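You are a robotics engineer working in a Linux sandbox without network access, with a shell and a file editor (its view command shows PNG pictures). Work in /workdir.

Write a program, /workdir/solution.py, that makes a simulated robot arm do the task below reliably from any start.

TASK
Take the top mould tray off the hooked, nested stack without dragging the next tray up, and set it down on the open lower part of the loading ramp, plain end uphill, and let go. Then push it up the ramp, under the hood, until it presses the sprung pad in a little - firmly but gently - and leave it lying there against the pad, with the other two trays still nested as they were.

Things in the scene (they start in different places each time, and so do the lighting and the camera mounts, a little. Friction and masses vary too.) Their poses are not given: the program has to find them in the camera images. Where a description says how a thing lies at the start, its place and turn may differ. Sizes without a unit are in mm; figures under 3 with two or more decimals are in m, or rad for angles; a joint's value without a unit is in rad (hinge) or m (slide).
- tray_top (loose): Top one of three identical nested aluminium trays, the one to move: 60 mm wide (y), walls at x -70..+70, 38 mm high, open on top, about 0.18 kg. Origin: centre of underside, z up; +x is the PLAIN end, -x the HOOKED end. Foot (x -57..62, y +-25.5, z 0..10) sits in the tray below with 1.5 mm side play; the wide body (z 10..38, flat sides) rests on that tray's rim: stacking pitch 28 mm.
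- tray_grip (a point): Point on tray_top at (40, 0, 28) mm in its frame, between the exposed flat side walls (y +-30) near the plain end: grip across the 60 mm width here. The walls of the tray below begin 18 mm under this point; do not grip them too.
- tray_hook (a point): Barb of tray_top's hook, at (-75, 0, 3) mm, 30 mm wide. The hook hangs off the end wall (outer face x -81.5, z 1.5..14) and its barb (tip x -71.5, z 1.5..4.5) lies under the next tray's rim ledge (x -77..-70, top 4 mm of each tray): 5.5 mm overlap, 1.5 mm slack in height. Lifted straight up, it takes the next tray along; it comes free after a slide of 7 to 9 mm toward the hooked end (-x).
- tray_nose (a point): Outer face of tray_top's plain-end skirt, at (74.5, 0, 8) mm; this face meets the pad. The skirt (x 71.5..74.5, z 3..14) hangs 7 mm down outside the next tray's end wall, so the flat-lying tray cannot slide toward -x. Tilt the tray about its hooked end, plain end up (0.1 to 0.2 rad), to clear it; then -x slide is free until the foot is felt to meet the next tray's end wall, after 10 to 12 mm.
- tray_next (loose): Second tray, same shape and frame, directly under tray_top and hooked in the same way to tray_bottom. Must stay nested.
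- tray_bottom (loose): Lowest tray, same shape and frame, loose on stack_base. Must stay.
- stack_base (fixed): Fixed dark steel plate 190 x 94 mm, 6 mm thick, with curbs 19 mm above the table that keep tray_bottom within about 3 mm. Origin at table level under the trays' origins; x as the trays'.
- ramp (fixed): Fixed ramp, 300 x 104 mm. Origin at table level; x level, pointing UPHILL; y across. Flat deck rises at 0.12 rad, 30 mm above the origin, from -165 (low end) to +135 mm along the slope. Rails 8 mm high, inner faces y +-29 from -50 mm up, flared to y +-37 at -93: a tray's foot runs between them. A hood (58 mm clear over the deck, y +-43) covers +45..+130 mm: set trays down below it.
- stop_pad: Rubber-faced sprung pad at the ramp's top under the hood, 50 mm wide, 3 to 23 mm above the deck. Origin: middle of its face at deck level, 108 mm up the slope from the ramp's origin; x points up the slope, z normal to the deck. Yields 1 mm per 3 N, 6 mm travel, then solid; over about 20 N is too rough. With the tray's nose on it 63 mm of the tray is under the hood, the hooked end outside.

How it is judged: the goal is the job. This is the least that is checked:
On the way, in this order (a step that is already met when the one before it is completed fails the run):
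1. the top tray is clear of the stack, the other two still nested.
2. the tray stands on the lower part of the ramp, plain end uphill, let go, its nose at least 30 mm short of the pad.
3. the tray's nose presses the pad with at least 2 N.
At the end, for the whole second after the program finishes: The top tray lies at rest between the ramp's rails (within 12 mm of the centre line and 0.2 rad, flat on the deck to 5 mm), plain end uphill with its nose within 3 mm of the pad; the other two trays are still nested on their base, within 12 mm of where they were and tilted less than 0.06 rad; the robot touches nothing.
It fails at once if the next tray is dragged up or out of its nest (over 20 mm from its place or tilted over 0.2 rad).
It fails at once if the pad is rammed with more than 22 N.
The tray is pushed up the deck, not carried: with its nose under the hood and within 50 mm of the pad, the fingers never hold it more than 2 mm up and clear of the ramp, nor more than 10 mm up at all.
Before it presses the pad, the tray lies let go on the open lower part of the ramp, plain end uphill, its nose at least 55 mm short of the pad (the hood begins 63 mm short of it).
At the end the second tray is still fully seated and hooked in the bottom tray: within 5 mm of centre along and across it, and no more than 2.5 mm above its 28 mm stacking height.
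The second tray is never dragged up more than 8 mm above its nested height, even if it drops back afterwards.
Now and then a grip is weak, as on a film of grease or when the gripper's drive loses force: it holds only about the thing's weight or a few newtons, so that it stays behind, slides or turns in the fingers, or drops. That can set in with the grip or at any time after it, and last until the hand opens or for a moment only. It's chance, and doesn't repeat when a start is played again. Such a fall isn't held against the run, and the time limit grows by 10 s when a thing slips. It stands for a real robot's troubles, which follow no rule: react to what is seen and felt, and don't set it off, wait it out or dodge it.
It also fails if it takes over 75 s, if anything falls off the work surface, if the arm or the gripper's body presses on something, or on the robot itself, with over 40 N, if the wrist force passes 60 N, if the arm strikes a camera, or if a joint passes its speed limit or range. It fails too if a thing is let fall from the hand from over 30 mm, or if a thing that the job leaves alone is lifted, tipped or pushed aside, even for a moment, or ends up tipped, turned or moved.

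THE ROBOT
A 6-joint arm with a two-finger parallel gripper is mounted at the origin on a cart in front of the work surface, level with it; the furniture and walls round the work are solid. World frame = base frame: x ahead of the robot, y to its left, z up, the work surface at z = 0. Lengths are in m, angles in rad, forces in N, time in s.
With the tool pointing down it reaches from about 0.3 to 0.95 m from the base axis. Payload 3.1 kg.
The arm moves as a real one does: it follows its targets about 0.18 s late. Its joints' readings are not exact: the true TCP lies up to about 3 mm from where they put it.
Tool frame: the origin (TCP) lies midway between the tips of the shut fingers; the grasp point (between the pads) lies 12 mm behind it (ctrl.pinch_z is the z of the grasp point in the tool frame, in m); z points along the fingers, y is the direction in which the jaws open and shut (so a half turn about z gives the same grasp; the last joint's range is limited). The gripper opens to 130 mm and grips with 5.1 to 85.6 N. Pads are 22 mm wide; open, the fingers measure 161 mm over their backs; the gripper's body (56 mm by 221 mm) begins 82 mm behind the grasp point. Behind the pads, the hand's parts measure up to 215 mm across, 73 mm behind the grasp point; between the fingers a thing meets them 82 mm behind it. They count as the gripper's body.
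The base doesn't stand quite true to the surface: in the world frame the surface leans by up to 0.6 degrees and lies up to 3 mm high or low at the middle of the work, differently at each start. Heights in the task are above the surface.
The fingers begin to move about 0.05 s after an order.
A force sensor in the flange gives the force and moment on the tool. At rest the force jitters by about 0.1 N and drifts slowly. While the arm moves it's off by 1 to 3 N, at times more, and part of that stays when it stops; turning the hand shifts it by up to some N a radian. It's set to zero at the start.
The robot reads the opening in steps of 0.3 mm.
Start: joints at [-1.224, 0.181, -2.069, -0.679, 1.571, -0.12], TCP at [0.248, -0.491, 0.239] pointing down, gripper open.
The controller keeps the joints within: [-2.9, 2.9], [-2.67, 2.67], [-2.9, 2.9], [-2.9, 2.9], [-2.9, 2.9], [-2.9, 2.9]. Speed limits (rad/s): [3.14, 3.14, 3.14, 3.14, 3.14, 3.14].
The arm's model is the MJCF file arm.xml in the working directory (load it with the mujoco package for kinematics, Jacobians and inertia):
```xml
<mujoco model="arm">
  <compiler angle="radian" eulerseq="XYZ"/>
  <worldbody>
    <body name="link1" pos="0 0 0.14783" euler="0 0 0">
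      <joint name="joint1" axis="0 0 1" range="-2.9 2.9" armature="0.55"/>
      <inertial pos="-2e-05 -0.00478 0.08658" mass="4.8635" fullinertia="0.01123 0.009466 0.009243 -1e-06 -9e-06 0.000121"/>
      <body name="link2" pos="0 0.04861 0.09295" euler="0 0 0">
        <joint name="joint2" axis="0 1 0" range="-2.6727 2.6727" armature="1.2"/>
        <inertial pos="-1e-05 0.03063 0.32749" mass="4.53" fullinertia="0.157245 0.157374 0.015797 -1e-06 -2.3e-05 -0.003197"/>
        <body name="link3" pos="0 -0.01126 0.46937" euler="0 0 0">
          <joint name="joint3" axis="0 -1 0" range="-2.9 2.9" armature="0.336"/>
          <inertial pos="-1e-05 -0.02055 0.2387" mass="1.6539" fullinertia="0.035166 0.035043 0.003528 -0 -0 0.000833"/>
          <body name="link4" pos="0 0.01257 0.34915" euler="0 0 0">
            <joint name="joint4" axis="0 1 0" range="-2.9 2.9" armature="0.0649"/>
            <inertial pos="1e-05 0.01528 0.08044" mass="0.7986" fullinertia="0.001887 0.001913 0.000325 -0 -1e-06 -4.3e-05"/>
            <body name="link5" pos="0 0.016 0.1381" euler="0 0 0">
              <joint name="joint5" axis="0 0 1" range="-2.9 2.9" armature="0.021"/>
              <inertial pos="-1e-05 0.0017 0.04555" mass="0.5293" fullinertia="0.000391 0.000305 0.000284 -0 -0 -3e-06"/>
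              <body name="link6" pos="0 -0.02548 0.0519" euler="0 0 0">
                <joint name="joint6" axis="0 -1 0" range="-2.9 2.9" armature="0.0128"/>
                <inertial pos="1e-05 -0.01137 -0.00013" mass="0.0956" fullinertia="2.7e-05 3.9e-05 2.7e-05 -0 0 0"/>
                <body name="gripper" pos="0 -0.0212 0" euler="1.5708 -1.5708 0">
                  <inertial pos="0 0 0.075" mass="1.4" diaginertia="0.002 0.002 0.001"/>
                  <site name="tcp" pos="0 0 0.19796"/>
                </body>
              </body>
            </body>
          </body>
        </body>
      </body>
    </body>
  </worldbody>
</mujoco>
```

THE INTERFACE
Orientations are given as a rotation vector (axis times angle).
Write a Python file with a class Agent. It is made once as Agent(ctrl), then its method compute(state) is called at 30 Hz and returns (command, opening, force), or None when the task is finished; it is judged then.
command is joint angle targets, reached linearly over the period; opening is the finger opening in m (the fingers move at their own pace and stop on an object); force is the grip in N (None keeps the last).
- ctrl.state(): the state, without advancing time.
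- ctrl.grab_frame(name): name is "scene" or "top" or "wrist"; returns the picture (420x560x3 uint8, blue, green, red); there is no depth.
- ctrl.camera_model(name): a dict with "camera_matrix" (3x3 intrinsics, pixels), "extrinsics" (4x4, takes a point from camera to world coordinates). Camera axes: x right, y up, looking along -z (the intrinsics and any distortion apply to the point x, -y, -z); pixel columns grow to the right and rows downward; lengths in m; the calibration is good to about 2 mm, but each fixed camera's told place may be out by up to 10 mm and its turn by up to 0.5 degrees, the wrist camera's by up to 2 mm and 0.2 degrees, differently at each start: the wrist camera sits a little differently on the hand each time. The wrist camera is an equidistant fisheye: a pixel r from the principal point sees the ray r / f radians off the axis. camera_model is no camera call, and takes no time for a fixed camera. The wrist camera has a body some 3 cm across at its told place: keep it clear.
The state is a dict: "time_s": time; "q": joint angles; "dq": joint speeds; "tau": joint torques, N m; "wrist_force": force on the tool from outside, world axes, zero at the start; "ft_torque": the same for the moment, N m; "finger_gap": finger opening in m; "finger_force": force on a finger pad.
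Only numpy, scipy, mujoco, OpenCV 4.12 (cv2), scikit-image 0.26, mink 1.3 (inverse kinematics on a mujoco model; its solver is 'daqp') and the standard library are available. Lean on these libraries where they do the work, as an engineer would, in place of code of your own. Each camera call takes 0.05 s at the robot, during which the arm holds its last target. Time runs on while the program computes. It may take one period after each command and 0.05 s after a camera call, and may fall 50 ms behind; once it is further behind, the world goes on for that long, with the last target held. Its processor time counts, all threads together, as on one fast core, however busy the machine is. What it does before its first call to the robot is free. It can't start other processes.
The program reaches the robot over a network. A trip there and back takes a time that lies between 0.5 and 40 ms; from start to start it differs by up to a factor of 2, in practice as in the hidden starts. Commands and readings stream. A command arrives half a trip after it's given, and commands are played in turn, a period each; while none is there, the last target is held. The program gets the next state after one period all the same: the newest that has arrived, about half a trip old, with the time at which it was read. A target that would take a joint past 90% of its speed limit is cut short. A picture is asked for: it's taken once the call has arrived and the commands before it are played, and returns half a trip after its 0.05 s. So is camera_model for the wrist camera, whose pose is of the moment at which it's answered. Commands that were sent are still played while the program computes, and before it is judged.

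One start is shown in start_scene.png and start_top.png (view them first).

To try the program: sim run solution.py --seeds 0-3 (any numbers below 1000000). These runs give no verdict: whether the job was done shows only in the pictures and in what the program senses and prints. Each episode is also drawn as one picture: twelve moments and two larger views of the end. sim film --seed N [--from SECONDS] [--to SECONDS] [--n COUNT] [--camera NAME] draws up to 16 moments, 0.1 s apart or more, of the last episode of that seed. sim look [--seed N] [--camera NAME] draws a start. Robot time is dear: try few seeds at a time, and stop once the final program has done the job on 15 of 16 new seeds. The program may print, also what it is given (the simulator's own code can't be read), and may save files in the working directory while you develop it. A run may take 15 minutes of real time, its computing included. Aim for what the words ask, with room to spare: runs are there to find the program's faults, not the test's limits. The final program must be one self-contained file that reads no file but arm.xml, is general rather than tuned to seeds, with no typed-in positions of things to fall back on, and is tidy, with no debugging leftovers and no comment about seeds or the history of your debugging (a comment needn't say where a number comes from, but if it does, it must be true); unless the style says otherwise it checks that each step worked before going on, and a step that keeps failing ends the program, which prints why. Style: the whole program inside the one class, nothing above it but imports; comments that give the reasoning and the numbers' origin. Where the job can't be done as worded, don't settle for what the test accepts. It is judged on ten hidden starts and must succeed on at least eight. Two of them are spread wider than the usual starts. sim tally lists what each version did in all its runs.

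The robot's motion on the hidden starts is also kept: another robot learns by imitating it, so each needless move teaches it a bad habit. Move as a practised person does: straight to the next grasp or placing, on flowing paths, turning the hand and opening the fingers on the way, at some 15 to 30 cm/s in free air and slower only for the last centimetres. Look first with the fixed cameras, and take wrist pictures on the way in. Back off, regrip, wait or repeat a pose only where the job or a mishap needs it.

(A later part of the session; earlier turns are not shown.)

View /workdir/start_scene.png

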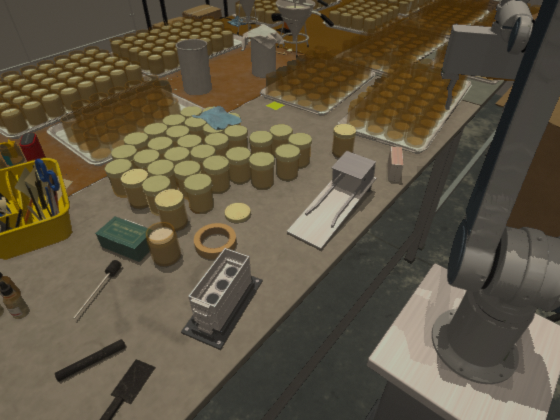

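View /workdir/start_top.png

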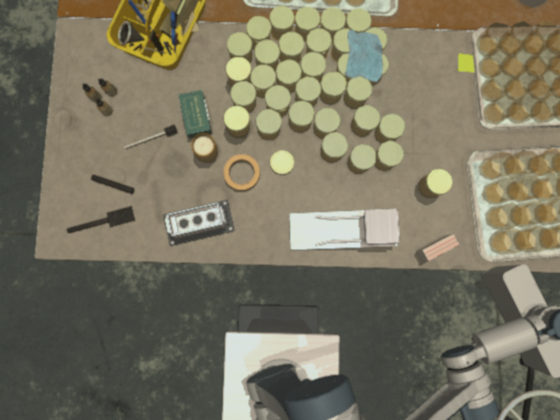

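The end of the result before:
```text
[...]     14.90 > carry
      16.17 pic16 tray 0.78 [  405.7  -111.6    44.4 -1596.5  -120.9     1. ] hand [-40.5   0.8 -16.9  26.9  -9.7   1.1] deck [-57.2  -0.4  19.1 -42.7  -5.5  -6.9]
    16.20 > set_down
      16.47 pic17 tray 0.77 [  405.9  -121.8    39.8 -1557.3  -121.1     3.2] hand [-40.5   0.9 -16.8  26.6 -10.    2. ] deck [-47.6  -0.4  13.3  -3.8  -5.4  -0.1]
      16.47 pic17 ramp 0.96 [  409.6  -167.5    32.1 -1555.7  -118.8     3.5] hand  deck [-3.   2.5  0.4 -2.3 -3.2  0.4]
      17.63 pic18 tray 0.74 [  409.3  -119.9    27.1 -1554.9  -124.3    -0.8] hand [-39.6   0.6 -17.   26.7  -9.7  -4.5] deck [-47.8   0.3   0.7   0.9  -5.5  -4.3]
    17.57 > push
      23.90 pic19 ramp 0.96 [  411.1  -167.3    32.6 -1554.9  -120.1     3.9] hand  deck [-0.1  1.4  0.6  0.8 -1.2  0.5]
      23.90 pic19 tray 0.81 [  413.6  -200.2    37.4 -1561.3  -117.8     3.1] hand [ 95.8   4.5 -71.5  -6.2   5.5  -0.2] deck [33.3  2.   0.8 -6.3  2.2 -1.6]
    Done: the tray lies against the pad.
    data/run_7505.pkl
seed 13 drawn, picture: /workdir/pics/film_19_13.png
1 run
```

```bash
cd /workdir; sed -n 1,395p solution.py
```

```bash
cd /workdir; sed -n '395,$p' solution.py
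```

```text
import cv2
import mink
import mujoco
import numpy as np
from scipy.fft import fft2, ifft2
from scipy.interpolate import CubicHermiteSpline
from scipy.spatial.transform import Rotation


class Agent:
    """Unhooks the top tray, lays it on the ramp and pushes it up against the pad.

    Poses are 4x4 matrices, in metres. Besides the task's tray frame, two more are used:
      hand: the tool frame turned half round its y axis, so that z is up and, with the tray
            gripped, its axes are the tray's. The wrist camera then hangs over the hooked end
            (the "tail") and sees the whole tray.
      deck: on the ramp's deck above the ramp's origin, x up the slope, z normal to the deck.
    The top camera only says roughly where things are. All fine motion comes from edge models
    fitted to wrist pictures, so errors of the camera mount and joint readings largely cancel.
    The steps of the job are generators that yield once per control period.
    """

    class Mishap(Exception):
        """A step did not work: the tray is put down, looked for and taken anew."""

    class Failure(Exception):
        """The job cannot go on."""

    DT = 1 / 30
    ATTEMPTS = 4

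    # Geometry from the task description.
    SLOPE, DECK_Z, DECK_END_X, PAD_X = 0.12, 0.030, -0.165, 0.108
    PITCH = 0.028                        # from one nested tray to the next
    NESTED_Z = 0.006 + 2 * PITCH         # the top tray's underside: base plate and two pitches
    WIDTH, NOSE_X, HOOK_X = 0.060, 0.0745, -0.0815
    GRIP = (0.040, 0.0, 0.028)           # tray_grip
    TAIL = (-0.070, 0.0, 0.010)          # the body's lower edge at the hooked end: the tilt's pivot
    HALF_PAD = 0.011                     # half a finger pad's width

    TILT = 0.13          # raises the skirt 18 mm, where 7 mm are needed
    HOVER = 0.001        # within the barb's 1.5 mm of slack, so the tail slides without rubbing
    SLIDE = 0.011        # the barb is free after 7..9 mm, the foot meets the wall after 10..12
    # The tray's place on the deck. Its nose is then 18 mm short of the hood (81 mm short of the
    # pad), and the fingers fit behind it without passing the ramp's end, where the stack may stand.
    SET_DOWN_X = -0.048
    PRESS = 5.0          # N at which the push ends; the arm's lag adds about 3, of the 20 allowed
    GRIP_FORCE = 45.0    # N; the grip is 40 mm off the tray's middle and must hold it level
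    OPEN, LOOSE = 0.090, 0.074           # 15 mm either side of the tray to find it, 7 mm once it is found
    GOOD_FIT = 0.55      # share of a model's edge points that a fit must find
    CELL = 0.004         # of the search grid; the top camera resolves about 3 mm

    def __init__(self, ctrl):
        self.ctrl = ctrl
        model = mujoco.MjModel.from_xml_path("arm.xml")
        self.arm = mink.Configuration(model)
        self.ik_task = mink.FrameTask("tcp", "site", position_cost=1.0, orientation_cost=0.3)
        self.ik_limits = [mink.ConfigurationLimit(model)]
        self.flip = np.diag([-1.0, 1.0, -1.0, 1.0])
        self.tray_edges, self.ramp_edges = self.tray_model(), self.ramp_model()
        self.railed_edges = np.vstack([self.ramp_edges, self.rail_model()])
        # The search grid covers what the arm can reach in front of it.
        self.grid = [0.2, -0.72] + self.CELL * np.dstack(np.meshgrid(np.arange(192), np.arange(360)))
        self.tray_templates, self.ramp_templates = self.templates(self.tray_edges), self.templates(self.railed_edges)

        self.state = ctrl.state()
        self.q = np.array(self.state["q"])
        self.target, self.velocity = self.coordinates(self.hand_at(self.q)), np.zeros(6)
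        self.opening, self.force = self.state["finger_gap"], self.GRIP_FORCE
        self.wrenches = []               # force and moment in the hand's axes, one row per period
        wrist = ctrl.camera_model("wrist")
        self.wrist_matrix = np.array(wrist["camera_matrix"])
        self.wrist_mount = np.linalg.inv(self.hand_at(self.q)) @ wrist["extrinsics"]
        self.grip = self.pose(*self.GRIP) @ self.pose(z=ctrl.pinch_z)   # the hand in the tray's frame
        self.in_hand = np.linalg.inv(self.grip)                         # the tray in the hand's, as last seen
        self.deck = self.nest = self.tray = None   # nest: where the top tray lies at the start
        self.stack_untouched = True
        self.last_look, self.look_due = 0.0, np.inf
        self.job = self.run()

    def compute(self, state):
        self.state = state
        self.hand = self.hand_at(state["q"])
        self.wrenches.append(np.r_[state["wrist_force"] @ self.hand[:3, :3], state["ft_torque"] @ self.hand[:3, :3]])
        try:
            next(self.job)
        except StopIteration:
            return None
        except (self.Failure, self.Mishap) as why:
            print(f"Giving up: {why}.")
            return None
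        return self.q.copy(), self.opening, self.force

    # ---------------------------------------------------------------- the job

    def run(self):
        top = self.picture("top")
        self.deck = self.survey(top, "ramp", self.railed_edges, self.ramp_templates, self.DECK_Z, -self.SLOPE)
        self.nest = self.survey(top, "stack", self.tray_edges, self.tray_templates, self.NESTED_Z, 0.0)
        yield from self.pass_over_ramp()
        self.tray = self.nest
        for attempt in range(self.ATTEMPTS):
            try:
                if attempt:
                    yield from self.recover()
                if not self.on_ramp():
                    yield from self.grasp()
                    yield from (self.unhook() if self.in_nest() else self.lift())
                    yield from self.carry()
                    yield from self.set_down()
                yield from self.push()
                print("Done: the tray lies against the pad.")
                return
            except self.Mishap as why:
                print(f"Attempt {attempt + 1}: {why}.")
        yield from self.put_down()
        raise self.Failure(f"{self.ATTEMPTS} attempts went wrong")

    def survey(self, view, name, edges, templates, height, pitch):
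        guesses = [self.pose(x, y, height, yaw, pitch) for x, y, yaw in self.search(view, edges, templates, height)]
        pose, score = max((self.fit(view, edges, guess) for guess in guesses), key=lambda fit: fit[1])
        if score < 0.4:   # lenient, as this camera barely resolves rims and rails
            raise self.Failure(f"the top camera does not find the {name}")
        return pose

    def pass_over_ramp(self):
        """The way to the stack leads over the ramp: measure it in passing, while no tray hides it."""
        goal = self.coordinates(self.nest @ self.grip)
        via = (self.target + goal) / 2
        via[:3] = *self.deck[:2, 3] * (1 - 0.04 / np.linalg.norm(self.deck[:2, 3])), 0.21
        heading = goal[:2] - self.target[:2]
        velocity = np.r_[0.27 * heading / np.linalg.norm(heading), -0.02, (goal[3] - self.target[3]) / 2.6, 0, 0]
        self.opening = self.OPEN
        yield from self.move(via, self.duration(via, 0.24), velocity)
        middle = self.pose(-0.015)   # of the deck, which runs from -165 to +135 mm
        guesses = [self.turned(self.deck @ middle, half + yaw) @ np.linalg.inv(middle)
                   for half in (0, np.pi) for yaw in np.arange(-3, 4) * 0.03]
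        for _ in range(3):
            view = self.picture("wrist")
            deck, score = self.locate(view, self.ramp_edges, guesses[:7])
            if score < 0.8:   # a true fit scores about 0.9, one with the ends mistaken about 0.6
                deck, score = self.locate(view, self.ramp_edges, guesses, tries=6)
            if score > self.GOOD_FIT:
                # The top camera's error is much the same at the stack.
                self.nest[:2, 3] += ((deck - self.deck) @ middle)[:2, 3]
                self.deck = deck
                return
            yield from self.move(self.target + 0.1 * self.velocity, 0.2, self.velocity / 3)
        raise self.Failure("the wrist camera does not find the ramp")

    def grasp(self):
        """Come down on the grip point, correcting by two pictures on the way, and close."""
        if not self.straddling():
            yield from self.approach()
        if self.stack_untouched:
            self.nest = self.tray
        self.opening, self.force = self.LOOSE, self.GRIP_FORCE
        yield from self.move(self.coordinates(self.tray @ self.grip), 0.6, check=self.guard(10))
        for _ in range(20):   # slowly, so that the fingers centre the tray without knocking it
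            self.opening = max(self.opening - 0.003, 0.045)
            yield
            if self.opening < 0.05 and self.state["finger_force"] > 0.8 * self.force:
                break
        else:
            raise self.Mishap("the grip is weak or empty")
        view = self.picture("wrist")
        tray, score = self.fit(view, self.tray_edges, self.tray, turn=0.01 if self.stack_untouched else 0.05)
        if score < self.GOOD_FIT or not self.gripping():
            raise self.Mishap("the fingers did not close on the tray's sides")
        self.tray, self.in_hand = tray, np.linalg.inv(view["hand"]) @ tray
        if self.stack_untouched:
            self.nest, self.stack_untouched = tray, False

    def approach(self):
        self.opening = self.OPEN
        for _ in range(2):
            via = self.coordinates(self.tray @ self.pose(0.015, 0, 0.075) @ self.grip)
            yield from self.move(via, self.duration(via, 0.23), self.along(self.tray, -0.05, 0, -0.09))
            # From the top camera the tray's two ends look nearly alike; here the ledge settles it.
            guess = self.tray
            guesses = [guess @ self.pose(yaw=half + yaw) for half in (0, np.pi) for yaw in (-0.07, 0, 0.07)]
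            self.tray, score = self.locate(self.picture("wrist"), self.tray_edges, guesses)
            if score < self.GOOD_FIT:
                self.tray = guess
                raise self.Mishap("the wrist camera does not find the tray")
            if self.tray[:3, 0] @ guess[:3, 0] > 0:
                break
        via = self.coordinates(self.tray @ self.pose(z=0.022) @ self.grip)
        yield from self.move(via, 0.65, self.along(self.tray, 0, 0, -0.05))
        tray, score = self.fit(self.picture("wrist"), self.tray_edges, self.tray)
        if score > self.GOOD_FIT:
            self.tray = tray

    def unhook(self):
        """Tilt about the tail until the skirt is clear, slide toward the tail, and lift."""
        # Planned from the commanded pose, so that the motion starts without a jump.
        start = self.pose(*self.target) @ self.in_hand
        x, _, _, _, pitch, _ = self.relative(self.nest, self.tray @ self.pose(*self.TAIL)) - np.r_[self.TAIL, 0, 0, 0]
        tail = self.pose(*self.TAIL)

        def hand(tilt, slide, rise):
            shift = self.along(self.nest, -(self.SLIDE + x) * slide, 0, rise)
            turn = tail @ self.pose(pitch=-(self.TILT + pitch) * tilt) @ np.linalg.inv(tail)
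            return self.coordinates(start @ turn @ np.linalg.inv(self.in_hand)) + shift

        # The slide begins at 0.55 s, when the skirt has risen 14 mm.
        guard = self.guard(15)
        for t in np.arange(1, 40) * self.DT:
            yield from self.step(hand(self.ease(t / 0.8), self.ease((t - 0.55) / 0.75), self.HOVER * self.ease(t / 0.4)))
            guard()
        yield from self.hold(0.2)
        # The barb is only known to be free if the tray has come along with the fingers.
        self.check_grip(0.002)
        level = self.wrench(3)[4]

        def not_dragging():
            # Half of the next tray on the barb is 0.9 N, 115 mm from the fingers: 0.1 N m.
            if self.wrench(2)[4] < level - 0.1:
                raise self.Mishap("the tray is still caught on the next one")

        yield from self.move(hand(1, 0.95, 0.005), 0.35, self.along(self.nest, 0, 0, 0.022), check=not_dragging)
        yield from self.move(hand(1, 0.95, 0.019), 0.4, self.along(self.nest, 0, 0, 0.04), check=not_dragging)
        self.check_grip(0.003)

    def lift(self):
        """Take a tray that lies loose after a mishap straight up, then level it over its neighbours."""
        x, y, z, yaw, pitch, _ = self.coordinates(self.tray)
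        z += 0.025 + 0.07 * abs(np.sin(pitch))
        if np.hypot(*(self.nest[:2, 3] - [x, y])) < 0.13:
            z = max(z, self.nest[2, 3] + 0.025)
        up = np.array([0, 0, 1.0, 0, 0, 0])
        yield from self.move(self.target + 0.012 * up, 0.5, 0.04 * up, check=self.guard(10))
        goal = self.coordinates(self.pose(x, y, z, yaw, -self.SLOPE) @ np.linalg.inv(self.in_hand))
        yield from self.move(goal, self.duration(goal, 0.08), 0.02 * up, check=self.guard(10))
        self.check_grip(0.003)

    def over_deck(self, height):
        return self.coordinates(self.deck @ self.pose(self.SET_DOWN_X, 0, height) @ np.linalg.inv(self.in_hand))

    def carry(self):
        """A low arc, so that a slip is no long fall. It stays up until the tail has left the stack."""
        start, goal = self.target.copy(), self.over_deck(0.014)
        length = np.linalg.norm(goal[:2] - start[:2])
        if np.linalg.norm(self.tray[:2, 3] - self.nest[:2, 3]) < 0.13:
            via = start + (goal - start) * min(0.16 / length, 0.72)
            via[2] = start[2] + 0.009
            velocity = (goal - start) * min(0.2 / length, 0.65)
            velocity[2] = -0.03
            seconds = self.duration(via, 0.14)
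            # A tail that has sunk onto the stack would hook its far wall: look while there is room to stop.
            self.look_due = self.state["time_s"] + 0.7 * seconds
            yield from self.move(via, seconds, velocity, check=self.watch_grip)
        yield from self.move(goal, self.duration(goal, 0.125) + 0.15, self.along(self.deck, 0, 0, -0.02), check=self.watch_grip)

    def set_down(self):
        """Line the foot up with the rails (3.5 mm of play each side), lower it by feel and let go."""
        yield from self.move(self.over_deck(0.011), 0.2, self.along(self.deck, 0, 0, -0.01))
        self.refine_deck(self.check_grip(0.005))
        miss = self.over_deck(0.011) - self.target
        if abs(miss[:3] @ self.deck[:3, 1]) + 0.1 * abs(miss[3]) > 0.0035:   # too much to mend on the way down
            yield from self.move(self.over_deck(0.011), 0.4)
        zero = self.wrench(6)[2]

        def landed():
            return self.wrench(2)[2] > zero + 2.5

        creep = self.along(self.deck, 0, 0, -0.006)
        if not (yield from self.move(self.over_deck(0.002), 0.6, creep, check=landed)):
            yield from self.move(self.over_deck(-0.004), 1.0, creep, check=landed)
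        self.halt()
        self.opening = self.LOOSE
        yield from self.hold(0.2)
        view = self.picture("wrist")
        self.tray, score = self.fit(view, self.tray_edges, view["hand"] @ self.in_hand, turn=0.03)
        if score < self.GOOD_FIT or not self.on_ramp():
            raise self.Mishap("the tray does not lie flat between the rails")

    def push(self):
        """Go behind the tray, shut the fingers and push on the hook's outer face, level with the pad."""
        x, _, z, *_ = self.relative(self.deck, self.tray)
        at_pad = self.PAD_X - self.NOSE_X

        def behind(tray_x, height=0.007, lean=0.08):
            # The hand leans back a little, so that the fingertips touch the hook and not the ledge above it.
            return self.coordinates(self.deck @ self.pose(tray_x + self.HOOK_X - self.HALF_PAD, 0, z + height, pitch=-lean))

        if self.straddling():   # back along the tray's sides, above the rails
            yield from self.move(behind(x + 0.03, 0.018, 0.05), 0.7, self.along(self.deck, -0.15, 0, -0.01))
        else:
            via = behind(x - 0.012, 0.05)
            yield from self.move(via, self.duration(via, 0.15), self.along(self.deck, 0, 0, -0.08))
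        yield from self.move(behind(x - 0.010), 0.55, check=self.guard(10))
        yield from self.hold(0.07)
        self.opening = 0.004
        yield from self.hold(0.17)
        self.tray = self.deck @ self.pose(x, 0, z)
        if x < at_pad - 0.04:   # meet the tray softly before speeding up
            yield from self.move(behind(x + 0.003), 0.5, self.along(self.deck, 0.04), check=self.guard(10))
        creep = self.along(self.deck, 0.010)
        yield from self.move(behind(at_pad - 0.007), 0.35 + (at_pad - x) / 0.1, creep, check=self.guard(7))
        self.tray = self.deck @ self.pose(at_pad, 0, z)

        # The sensor's offset wanders, so the pad is felt against the force of the last moments of sliding.
        zero = self.wrench(8)[0]
        goal = behind(at_pad + 0.010)
        yield from self.move(goal, np.linalg.norm(goal[:3] - self.target[:3]) / 0.010, creep,
                             check=lambda: zero - self.wrench(2)[0] > self.PRESS)
        yield from self.hold(0.4)
        pressed = zero - self.wrench(4)[0]

        # Ease off, so that the spring does not throw the tray back, then rise and look at it.
        yield from self.move(behind(at_pad - 0.005), 0.6, self.along(self.deck, -0.03))
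        yield from self.move(behind(at_pad - 0.012, 0.025, 0.04), 0.35, self.along(self.deck, 0, 0, 0.11))
        self.opening = self.LOOSE
        yield from self.move(behind(at_pad - 0.002, 0.075, 0.0), 0.55)
        yield from self.hold(0.1)
        if pressed < 3:
            raise self.Mishap("the pad was not felt")
        view = self.picture("wrist")
        self.refine_deck(view)
        self.tray, score = self.locate(view, self.tray_edges, [self.tray], reach=12, shift=0.003)
        if score < self.GOOD_FIT or self.relative(self.deck, self.tray)[0] < at_pad - 0.003:
            raise self.Mishap("the tray is not seen at the pad")

    # ---------------------------------------------------------------- checks

    def refine_deck(self, view):
        """Measure the ramp again around the tray: seen in one picture, their offset is exact."""
        guesses = [self.turned(self.deck, yaw) for yaw in (-0.025, 0, 0.025)]
        deck, score = self.locate(view, self.ramp_edges, guesses, reach=14, shift=0.003, behind=self.tray)
        if score > self.GOOD_FIT:
            self.deck = deck

    def gripping(self):
        return self.opening < self.WIDTH and abs(self.state["finger_gap"] - self.WIDTH) < 0.004

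    def straddling(self):
        """Whether the open fingers are already either side of the tray."""
        x, y, z, yaw, _, roll = self.relative(self.tray, self.hand)
        return abs(x) < 0.07 and abs(y) < 0.006 and z < 0.05 and abs(yaw) < 0.1 and abs(roll) < 0.1

    def in_nest(self):
        """Whether the tail is so low in the stack that the barb may be under the ledge."""
        x, y, z = self.relative(self.nest, self.tray @ self.pose(*self.TAIL))[:3] - self.TAIL
        return -0.016 < x < 0.008 and abs(y) < 0.008 and abs(z) < 0.005

    def on_ramp(self):
        """Whether the tray lies flat between the rails, with room on the deck for the fingers behind it."""
        x, y, z, yaw, pitch, roll = self.relative(self.deck, self.tray)
        return (x > self.SET_DOWN_X - 0.008 and abs(y) < 0.007 and abs(z) < 0.004
                and abs(yaw) < 0.12 and max(abs(pitch), abs(roll)) < 0.07)

    def wrench(self, count):
        return np.mean(self.wrenches[-count:], axis=0)

    def guard(self, limit):
        """A check that the force does not change by more than limit from what it is now."""
        zero = self.wrench(4)[:3]

        def check():
            if np.linalg.norm(self.wrench(2)[:3] - zero) > limit:
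                raise self.Mishap("the hand met something")
        return check

    def check_grip(self, tolerance):
        """See that both ends of the tray are where they were in the hand. Returns the picture."""
        view = self.picture("wrist")
        self.last_look, self.look_due = self.state["time_s"], np.inf
        self.tray = view["hand"] @ self.in_hand
        tray, score = self.fit(view, self.tray_edges, self.tray, turn=0.03)
        ends = [self.TAIL, self.GRIP]
        moved = np.linalg.norm(self.apply(tray, ends) - self.apply(self.tray, ends), axis=1).max()
        if score < self.GOOD_FIT or moved > tolerance or not self.gripping():
            raise self.Mishap("the tray slipped in the fingers")
        self.tray = tray
        return view

    def watch_grip(self):
        """Look at the carried tray when a slip is suspected. Its weight puts 0.07 N m on the grip, which
        changes at once if it swings or falls; medians skip the one-period spikes of the gears' play."""
        moment = np.array(self.wrenches[-10:])[:, 4]
        now = self.state["time_s"]
        # The halt for a picture jolts the hand too, so jolts just after one do not count.
        jolt = abs(np.median(moment[-3:]) - np.median(moment[:5])) > 0.07 and now > self.last_look + 0.75
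        slack = self.state["finger_force"] < 0.6 * self.force and now > self.last_look + 0.2
        if jolt or slack or now > self.look_due or not self.gripping():
            self.check_grip(0.005)

    # ---------------------------------------------------------------- recovery

    def recover(self):
        yield from self.put_down()
        yield from self.find_tray()

    def put_down(self):
```

```text
    def put_down(self):
        """Stop, lay the tray down if it still hangs in the fingers, and open them: a new grip is a sound one."""
        self.halt()
        yield from self.hold(0.3)
        if self.gripping():
            # Between two flat pads the tray can only have swung tail down and slid.
            view = self.picture("wrist")
            pinch = view["hand"] @ self.pose(z=-self.ctrl.pinch_z)
            guesses = [pinch @ self.pose(pitch=-swing) @ self.pose(z=-drop) @ np.linalg.inv(self.pose(*self.GRIP))
                       for swing in np.arange(-0.15, 1.5, 0.1) for drop in (0, 0.008, 0.016)]
            tray, score = self.locate(view, self.tray_edges, guesses, reach=20, turn=0.1, tries=8)
            yield from self.lay_down(tray if score > 0.4 else view["hand"] @ self.in_hand)
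        elif self.opening < self.WIDTH and self.opening > 0.01:
            self.tray = self.hand @ self.in_hand   # it fell from about here
        elif self.opening < 0.01:                  # the fingers are shut behind the tray, between the rails
            yield from self.move(self.target + self.along(self.deck, -0.008, 0, 0.03), 0.5)
        self.opening = self.OPEN
        yield from self.hold(0.4)

    def lay_down(self, tray):
        """Lower a slipping tray onto what is under its tail: the stack, the ramp or the table."""
        tail = tray @ self.pose(*self.TAIL)
        x, y, z = self.relative(self.nest, tail)[:3] - self.TAIL
        on_deck = self.relative(self.deck, tail)
        if x < 0.145 and abs(y) < 0.05 and z > -0.006:
            # A raised tail would rock on the ledge. It comes down just behind it, or else inside the
            # next tray, but not so far forward that it could tip off the stack.
            if z > 0.004 or x > 0.01:
                x = -0.0085 if x < 0.01 else 0.028
            rest = self.nest @ self.pose(x)
        elif on_deck[0] > self.DECK_END_X + 0.01 and abs(on_deck[1]) < 0.03:
            rest = self.deck @ self.pose(self.SET_DOWN_X)
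        else:
            rest = self.deck @ self.pose(min(on_deck[0] - self.TAIL[0], self.SET_DOWN_X), on_deck[1], 0, on_deck[3])
            rest[2, 3] = max(rest[2, 3], self.deck[2, 3] - self.DECK_Z)
        # The hand turns after the tray by up to 0.3 rad; the rest of a swing is undone by letting
        # the tray turn back between slackened pads once its tail bears on something.
        pinch = self.pose(z=-self.ctrl.pinch_z)
        x, y, z, _, swing, _ = self.relative(tray, self.hand @ pinch)
        goal = self.coordinates(rest @ self.pose(x, y, z, pitch=min(swing, 0.3)) @ np.linalg.inv(pinch))
        zero = self.wrench(4)[2]

        def landed():
            load = self.wrench(2)[2] - zero
            if load > 2.5:
                self.force = 10.0
            return load > 6

        self.tray = rest
        if np.linalg.norm(goal[:3] - self.target[:3]) > 0.025:
            via = goal + [0, 0, 0.012, 0, 0, 0]
            if (yield from self.move(via, self.duration(via, 0.08), [0, 0, -0.025, 0, 0, 0], check=landed)):
                return self.halt()
        yield from self.move(goal, self.duration(goal, 0.02), check=landed)
        self.halt()

    def find_tray(self):
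        """Find the loose tray: from where the hand is if it lies about as expected, else from above."""
        second = self.nest @ self.pose(z=-self.PITCH)

        def best(view, guesses, reach):
            return self.locate(view, self.tray_edges, guesses, reach=reach, shift=0.015, turn=0.15, unlike=second, tries=10)

        view = self.picture("wrist")
        tray, score = best(view, [self.tray @ self.pose(z=z, pitch=pitch)
                                  for z in (-0.02, -0.01, 0, 0.01) for pitch in (-0.1, 0, 0.1)], 24)
        x, y, _, yaw, _, _ = self.coordinates(self.tray)
        table = self.deck[2, 3] - self.DECK_Z
        for ahead in (0.05, 0.15, -0.05):
            if score > 0.65:
                break
            goal = self.coordinates(self.pose(x, y, 0.2, yaw) @ self.pose(ahead))
            if self.target[2] < 0.15:   # straight up first, as the tray may lean on anything nearby
                yield from self.move(self.target + [0, 0, 0.04, 0, 0, 0], 0.45, [0, 0, 0.15, 0, 0, 0])
            yield from self.move(goal, self.duration(goal, 0.15))
            view = self.picture("wrist")
            guesses = [self.pose(*place, table + z + dz, turn + half, pitch)
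                       for z in (0.015, 0.055) for blank in (None, second)
                       for *place, turn in self.search(view, self.tray_edges, self.tray_templates, table + z, blank)[:2]
                       for dz in (-0.012, 0.012) for half in (0, np.pi) for pitch in (-0.45, -0.12, 0.15, 0.45)]
            tray, score = best(view, guesses, 10)
        if score <= 0.65:
            raise self.Failure("the tray is not to be seen lying upright")
        self.tray = tray
        if self.relative(self.deck, tray)[0] > self.DECK_END_X / 2:
            self.refine_deck(view)

    # ---------------------------------------------------------------- motion

    @staticmethod
    def pose(x=0.0, y=0.0, z=0.0, yaw=0.0, pitch=0.0, roll=0.0):
        pose = np.eye(4)
        pose[:3, :3] = Rotation.from_euler("ZYX", [yaw, pitch, roll]).as_matrix()
        pose[:3, 3] = x, y, z
        return pose

    def turned(self, pose, yaw):
        """A pose turned on the spot about the vertical."""
        return self.pose(*self.relative(np.eye(4), pose) + [0, 0, 0, yaw, 0, 0])

    @staticmethod
    def relative(frame, pose):
        """x, y, z, yaw, pitch, roll of a pose in a frame."""
        local = np.linalg.inv(frame) @ pose
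        return np.r_[local[:3, 3], Rotation.from_matrix(local[:3, :3]).as_euler("ZYX")]

    def coordinates(self, hand):
        """The same in the world, as paths are planned. The yaw wraps where the last joint cannot
        go anyway: with the hand's x pointing straight away from the base."""
        values = self.relative(np.eye(4), hand)
        bearing = np.arctan2(values[1], values[0])
        values[3] = bearing - (bearing - values[3]) % (2 * np.pi)
        return values

    @staticmethod
    def along(frame, x=0.0, y=0.0, z=0.0):
        """A shift or velocity of the coordinates, given in a frame's axes."""
        return np.r_[frame[:3, :3] @ [x, y, z], 0, 0, 0]

    @staticmethod
    def apply(pose, points):
        return np.asarray(points) @ pose[:3, :3].T + pose[:3, 3]

    @staticmethod
    def ease(u):
        return (1 - np.cos(np.pi * np.clip(u, 0, 1))) / 2

    def hand_at(self, q):
        self.arm.update(np.asarray(q))
        return self.arm.get_transform_frame_to_world("tcp", "site").as_matrix() @ self.flip

    def step(self, target):
        """Command one period's pose."""
        self.velocity = (target - self.target) / self.DT
        self.target = np.array(target)
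        self.arm.update(self.q)
        self.ik_task.set_target(mink.SE3.from_matrix(self.pose(*target) @ self.flip))
        for _ in range(3):
            rate = mink.solve_ik(self.arm, [self.ik_task], 1.0, "daqp", 1e-8, limits=self.ik_limits)
            self.arm.integrate_inplace(rate, 1.0)
        if np.linalg.norm(self.ik_task.compute_error(self.arm)) > 0.02:
            raise self.Failure("the pose needed is out of the arm's range")
        self.q = self.arm.q.copy()
        yield

    def hold(self, seconds):
        for _ in range(round(seconds / self.DT)):
            yield from self.step(self.target)

    def halt(self):
        """Take back the lead that the target has on the arm."""
        self.target, self.velocity = self.coordinates(self.hand), np.zeros(6)

    def duration(self, goal, speed):
        """Seconds to a goal at a mean speed, turning at no more than 1.2 rad/s."""
        change = goal - self.target
        return max(np.linalg.norm(change[:3]) / speed, np.abs(change[3:]).max() / 1.2, 0.5)

    def move(self, goal, seconds, end_velocity=(0,) * 6, check=None):
        """Follow a cubic that takes over the present velocity, so that moves flow into each other.
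        Returns True if check, called each period, ended the move early."""
        count = max(round(seconds / self.DT), 1)
        path = CubicHermiteSpline([0, count * self.DT], [self.target, goal], [self.velocity, end_velocity])
        for target in path(np.arange(1, count + 1) * self.DT):
            yield from self.step(target)
            if check and check():
                return True
        self.velocity = np.array(end_velocity, float)
        return False

    # ---------------------------------------------------------------- vision

    @staticmethod
    def edge(start, end, spacing):
        """Points along an edge given in mm, each with its tangent. Seen from above, the brighter
        side is on the left when going from start to end."""
        start, end = np.array(start, float), np.array(end, float)
        length = np.linalg.norm(end - start)
        count = max(round(length / spacing), 1)
        points = start + np.outer((np.arange(count) + 0.5) / count, end - start)
        return np.c_[points / 1000, np.tile((end - start) / length, (count, 1))]

    def mirrored(self, start, end, spacing):
        """An edge and its mirror image in y."""
        flip = np.array([1, -1, 1])
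        return np.vstack([self.edge(start, end, spacing), self.edge(end * flip, start * flip, spacing)])

    def tray_model(self):
        """The bright rim and ledge, and the three dark wells in the floor. Wall thickness (3 mm),
        ledge width (40 mm) and the wells (25 mm across, 38 mm apart) were measured in wrist pictures."""
        parts = [self.mirrored((-68, -30, 38), (68, -30, 38), 6),
                 self.mirrored((65, -27, 38), (-65, -27, 38), 6),
                 self.edge((70, -28, 38), (70, 28, 38), 5), self.edge((67, 25, 38), (67, -25, 38), 5),
                 self.edge((-67, -25, 38), (-67, 25, 38), 4), self.edge((-77, 19, 38), (-77, -19, 38), 3),
                 self.mirrored((-76, -20, 38), (-71, -20, 38), 2.5)]
        angle = np.arange(24) * 2 * np.pi / 24
        cos, sin, zero = np.cos(angle), np.sin(angle), 0 * angle
        for x in 0.0025 + 0.038 * np.arange(-1, 2):
            parts.append(np.c_[x + 0.0125 * cos, 0.0125 * sin, zero + 0.004, sin, -cos, zero])
        return np.vstack(parts)

    def ramp_model(self):
        """The bright deck and the hood's roof, whose outline (62 mm up, y +-46) was measured in wrist pictures."""
        return np.vstack([self.mirrored((-163, -52, 0), (40, -52, 0), 6),
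                          self.edge((-165, 50, 0), (-165, -50, 0), 4),
                          self.mirrored((50, -46, 62), (128, -46, 62), 10),
                          self.edge((132, -42, 62), (132, 42, 62), 8)])

    def rail_model(self):
        """The rails, 6 mm wide and darker than the deck. They tell the top camera which end of the
        ramp is which, but are too easily confused with their shadows to measure by."""
        return np.vstack([self.mirrored((-48, -29, 8), (30, -29, 8), 8),
                          self.mirrored((30, -35, 8), (-48, -35, 8), 8),
                          self.mirrored((-92, -36.8, 8), (-52, -29.4, 8), 5),
                          self.mirrored((-52, -35.4, 8), (-92, -42.8, 8), 5)])

    def picture(self, name):
        gray = cv2.cvtColor(self.ctrl.grab_frame(name), cv2.COLOR_BGR2GRAY).astype(np.float32)
        if name != "wrist":
            model = self.ctrl.camera_model(name)
            return {"gray": gray, "matrix": np.array(model["camera_matrix"]),
                    "camera": np.array(model["extrinsics"]), "hand": None}
        # The picture is taken at the start of the call's 0.05 s and the state is read at their end.
        state = self.ctrl.state()
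        hand = self.hand_at(state["q"] - 0.05 * state["dq"])
        return {"gray": gray, "matrix": self.wrist_matrix, "camera": hand @ self.wrist_mount,
                "hand": hand, "gap": state["finger_gap"]}

    @staticmethod
    def project(view, points):
        camera, matrix = view["camera"], view["matrix"]
        ray = (points - camera[:3, 3]) @ camera[:3, :3] * [1, -1, -1]
        if view["hand"] is None:
            scale = 1 / ray[..., 2]
        else:
            off_axis = np.hypot(ray[..., 0], ray[..., 1]) + 1e-12
            scale = np.arctan2(off_axis, ray[..., 2]) / off_axis
        return ray[..., :2] * scale[..., None] * np.diag(matrix)[:2] + matrix[:2, 2]

    def outline(self, view, edges, pose, behind=None):
        """The model's visible points: where they are in the world and in the picture, and the
        direction in the picture in which it gets brighter there."""
        points = self.apply(pose, edges[:, :3])
        pixels = self.project(view, points)
        tangent = self.project(view, points + 0.001 * edges[:, 3:] @ pose[:3, :3].T) - pixels
        normals = tangent[:, ::-1] * [1, -1] / (np.linalg.norm(tangent, axis=1, keepdims=True) + 1e-9)
        seen = np.all((pixels > 3) & (pixels < np.array(view["gray"].shape[::-1]) - 4), axis=1)
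        if view["hand"] is not None:
            # Follow each ray to the fingers' front (11 mm from the TCP) and to the body's (28 mm).
            eye = self.wrist_mount[:3, 3]
            ray = self.apply(np.linalg.inv(view["hand"]), points) - eye
            forward = np.maximum(ray[:, :1], 1e-6)
            finger, body = (eye + ray * (x - eye[0]) / forward for x in (-0.011, -0.028))
            seen &= ~((ray[:, 0] + eye[0] > -0.013) & (finger[:, 2] > -0.012)
                      & (np.abs(finger[:, 1]) > view["gap"] / 2 - 0.005))
            seen &= body[:, 2] < 0.100
        if behind is not None:
            box = np.array([(x, y, z) for x in (-0.083, 0.078) for y in (-0.033, 0.033) for z in (0, 0.038)])
            hull = cv2.convexHull(self.project(view, self.apply(behind, box)).astype(np.float32))
            seen &= np.array([cv2.pointPolygonTest(hull, tuple(p), False) < 0 for p in pixels])
        return points[seen], pixels[seen], normals[seen]

    @staticmethod
    def sample(image, pixels):
        pixels = pixels.astype(np.float32)
        return cv2.remap(image, pixels[..., 0], pixels[..., 1], cv2.INTER_LINEAR, borderMode=cv2.BORDER_REPLICATE)

    @staticmethod
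    def gradients(gray):
        """Relative brightness gradients, saturated: a clear edge counts the same in light and shade."""
        level = np.log(cv2.GaussianBlur(gray, (0, 0), 1.0) + 10)
        field = np.dstack([cv2.Sobel(level, -1, 1, 0), cv2.Sobel(level, -1, 0, 1)]) / 8
        return field / (cv2.magnitude(field[..., 0].copy(), field[..., 1].copy())[..., None] + 0.03)

    def fit(self, view, edges, pose, shift=0.005, turn=0.01, behind=None):
        """Refine a pose, known to a few pixels, by robust least squares on the edges found across
        the model's. shift and turn say how far place and tilt may be off. Returns the pose and
        the share of the visible points that have an edge within a pixel."""
        weight = 1 / np.array([shift, shift, shift, turn, turn, 0.05]) ** 2
        total, score = np.zeros(6), 0.0
        for reach in (5, 4, 2.5, 2, 1.5):
            points, pixels, normals = self.outline(view, edges, pose, behind)
            if len(points) < 25:
                return pose, 0.0
            offsets = np.arange(-reach - 1.5, reach + 1.6, 0.5)
            profile = self.sample(view["gray"], pixels[:, None] + normals[:, None] * offsets[:, None])
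            rise = profile[:, 4:] - profile[:, :-4]
            contrast = (rise / (profile[:, 4:] + profile[:, :-4] + 20))[:, 1:-1]
            before, middle, after = rise[:, :-2], rise[:, 1:-1], rise[:, 2:]
            offsets = offsets[3:-3]
            peaks = (middle >= before) & (middle > after) & (contrast > 0.025)
            merit = peaks * np.minimum(contrast, 0.15) * np.exp(-0.5 * (offsets / reach) ** 2)
            best = np.arange(len(points)), merit.argmax(axis=1)
            found = peaks[best]
            error = offsets[best[1]] + 0.25 * (after - before)[best] / np.maximum((2 * middle - before - after)[best], 1e-3)
            score = np.mean(found & (np.abs(error) < 1))
            # Unknowns: a shift and a turn in the thing's own axes, and how far bright faces
            # bleed over dark ones, which would otherwise be taken for nearness.
            axes = pose[:3, :3].T
            motion = [np.broadcast_to(a, points.shape) for a in axes] + [np.cross(a, points - pose[:3, 3]) for a in axes]
            moved = self.project(view, points + 1e-5 * np.array(motion))
            jacobian = np.c_[np.sum((moved - pixels) * normals, axis=2).T / 1e-5, np.ones(len(points))]
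            change = np.zeros(7)
            for spread in (reach / 2, reach / 3, reach / 4):
                # Neighbouring points err alike, so each is trusted to a whole pixel only.
                trusted = jacobian.T * found / (1 + ((error - jacobian @ change) / spread) ** 2)
                change = np.linalg.solve(trusted @ jacobian + np.diag(np.r_[weight, 4.0]),
                                         trusted @ error - np.r_[weight * total, 0])
            total += change[:6]
            pose = pose @ self.pose(*change[:3], *change[5:2:-1])
        return pose, score

    def locate(self, view, edges, guesses, reach=32, shift=0.008, turn=0.01, behind=None, unlike=None, tries=3):
        """Fit a pose that is only roughly known: slide each guess over the picture by up to reach
        pixels, then fit those that match best. Poses within 15 mm of unlike are passed over."""
        field = self.gradients(view["gray"])
        steps = np.arange(-reach, reach + 1, 2)
        shifts = np.dstack(np.meshgrid(steps, steps)).reshape(-1, 1, 2)

        def wanted(pose):
            return unlike is None or np.linalg.norm(pose[:3, 3] - unlike[:3, 3]) > 0.015

        slid = []
        for guess in guesses:
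            points, pixels, normals = self.outline(view, edges, guess, behind)
            if len(points) < 25:
                continue
            match = np.einsum("spk,pk->s", self.sample(field, pixels[::2] + shifts), normals[::2]) / len(points)
            centre = points.mean(axis=0)
            per_mm = self.project(view, centre + 0.001 * np.eye(3)[:2]) - self.project(view, centre)
            pose = self.pose(*0.001 * np.linalg.solve(per_mm.T, shifts[match.argmax(), 0])) @ guess
            if wanted(pose):
                slid.append((match.max(), pose))
        slid.sort(key=lambda item: -item[0])
        fits = [self.fit(view, edges, pose, shift, turn, behind) for _, pose in slid[:tries]]
        return max((fit for fit in fits if wanted(fit[0])), key=lambda fit: fit[1], default=(guesses[0], 0.0))

    def templates(self, edges):
        """Spectra of a model's outline, seen from above on the search grid, at every 0.08 rad of yaw.
        Places and edge normals are complex numbers, so that one correlation compares both components."""
        places, normals = edges[:, 0] + 1j * edges[:, 1], 1j * (edges[:, 3] + 1j * edges[:, 4])
        spectra = []
        for yaw in np.arange(0, 2 * np.pi, 0.08):
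            cells = np.round(places * np.exp(1j * yaw) / self.CELL)
            template = np.zeros(self.grid.shape[:2], np.complex64)
            np.add.at(template, (cells.imag.astype(int), cells.real.astype(int)), normals * np.exp(1j * yaw))
            spectra.append((yaw, fft2(template).conj()))
        return spectra

    def search(self, view, edges, templates, height, blank=None):
        """The six best x, y, yaw for a thing anywhere in a picture: its outline is matched against
        the picture laid flat at its height. blank is the pose of a tray to be left out."""
        places = np.dstack([self.grid, np.full(self.grid.shape[:2], height + np.median(edges[:, 2]))])
        field = self.gradients(self.sample(view["gray"], self.project(view, places)))
        if blank is not None:
            local = np.abs(self.apply(np.linalg.inv(blank), places))
            field[(local[..., 0] < 0.07) & (local[..., 1] < 0.03)] = 0
        spectrum = fft2(field[..., 0] + 1j * field[..., 1])
        matches = []
        for yaw, template in templates:
            match = ifft2(spectrum * template).real
            place = np.unravel_index(match.argmax(), match.shape)
            matches.append((match[place], *self.grid[place], yaw))
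        return [match[1:] for match in sorted(matches, reverse=True)[:6]]
```

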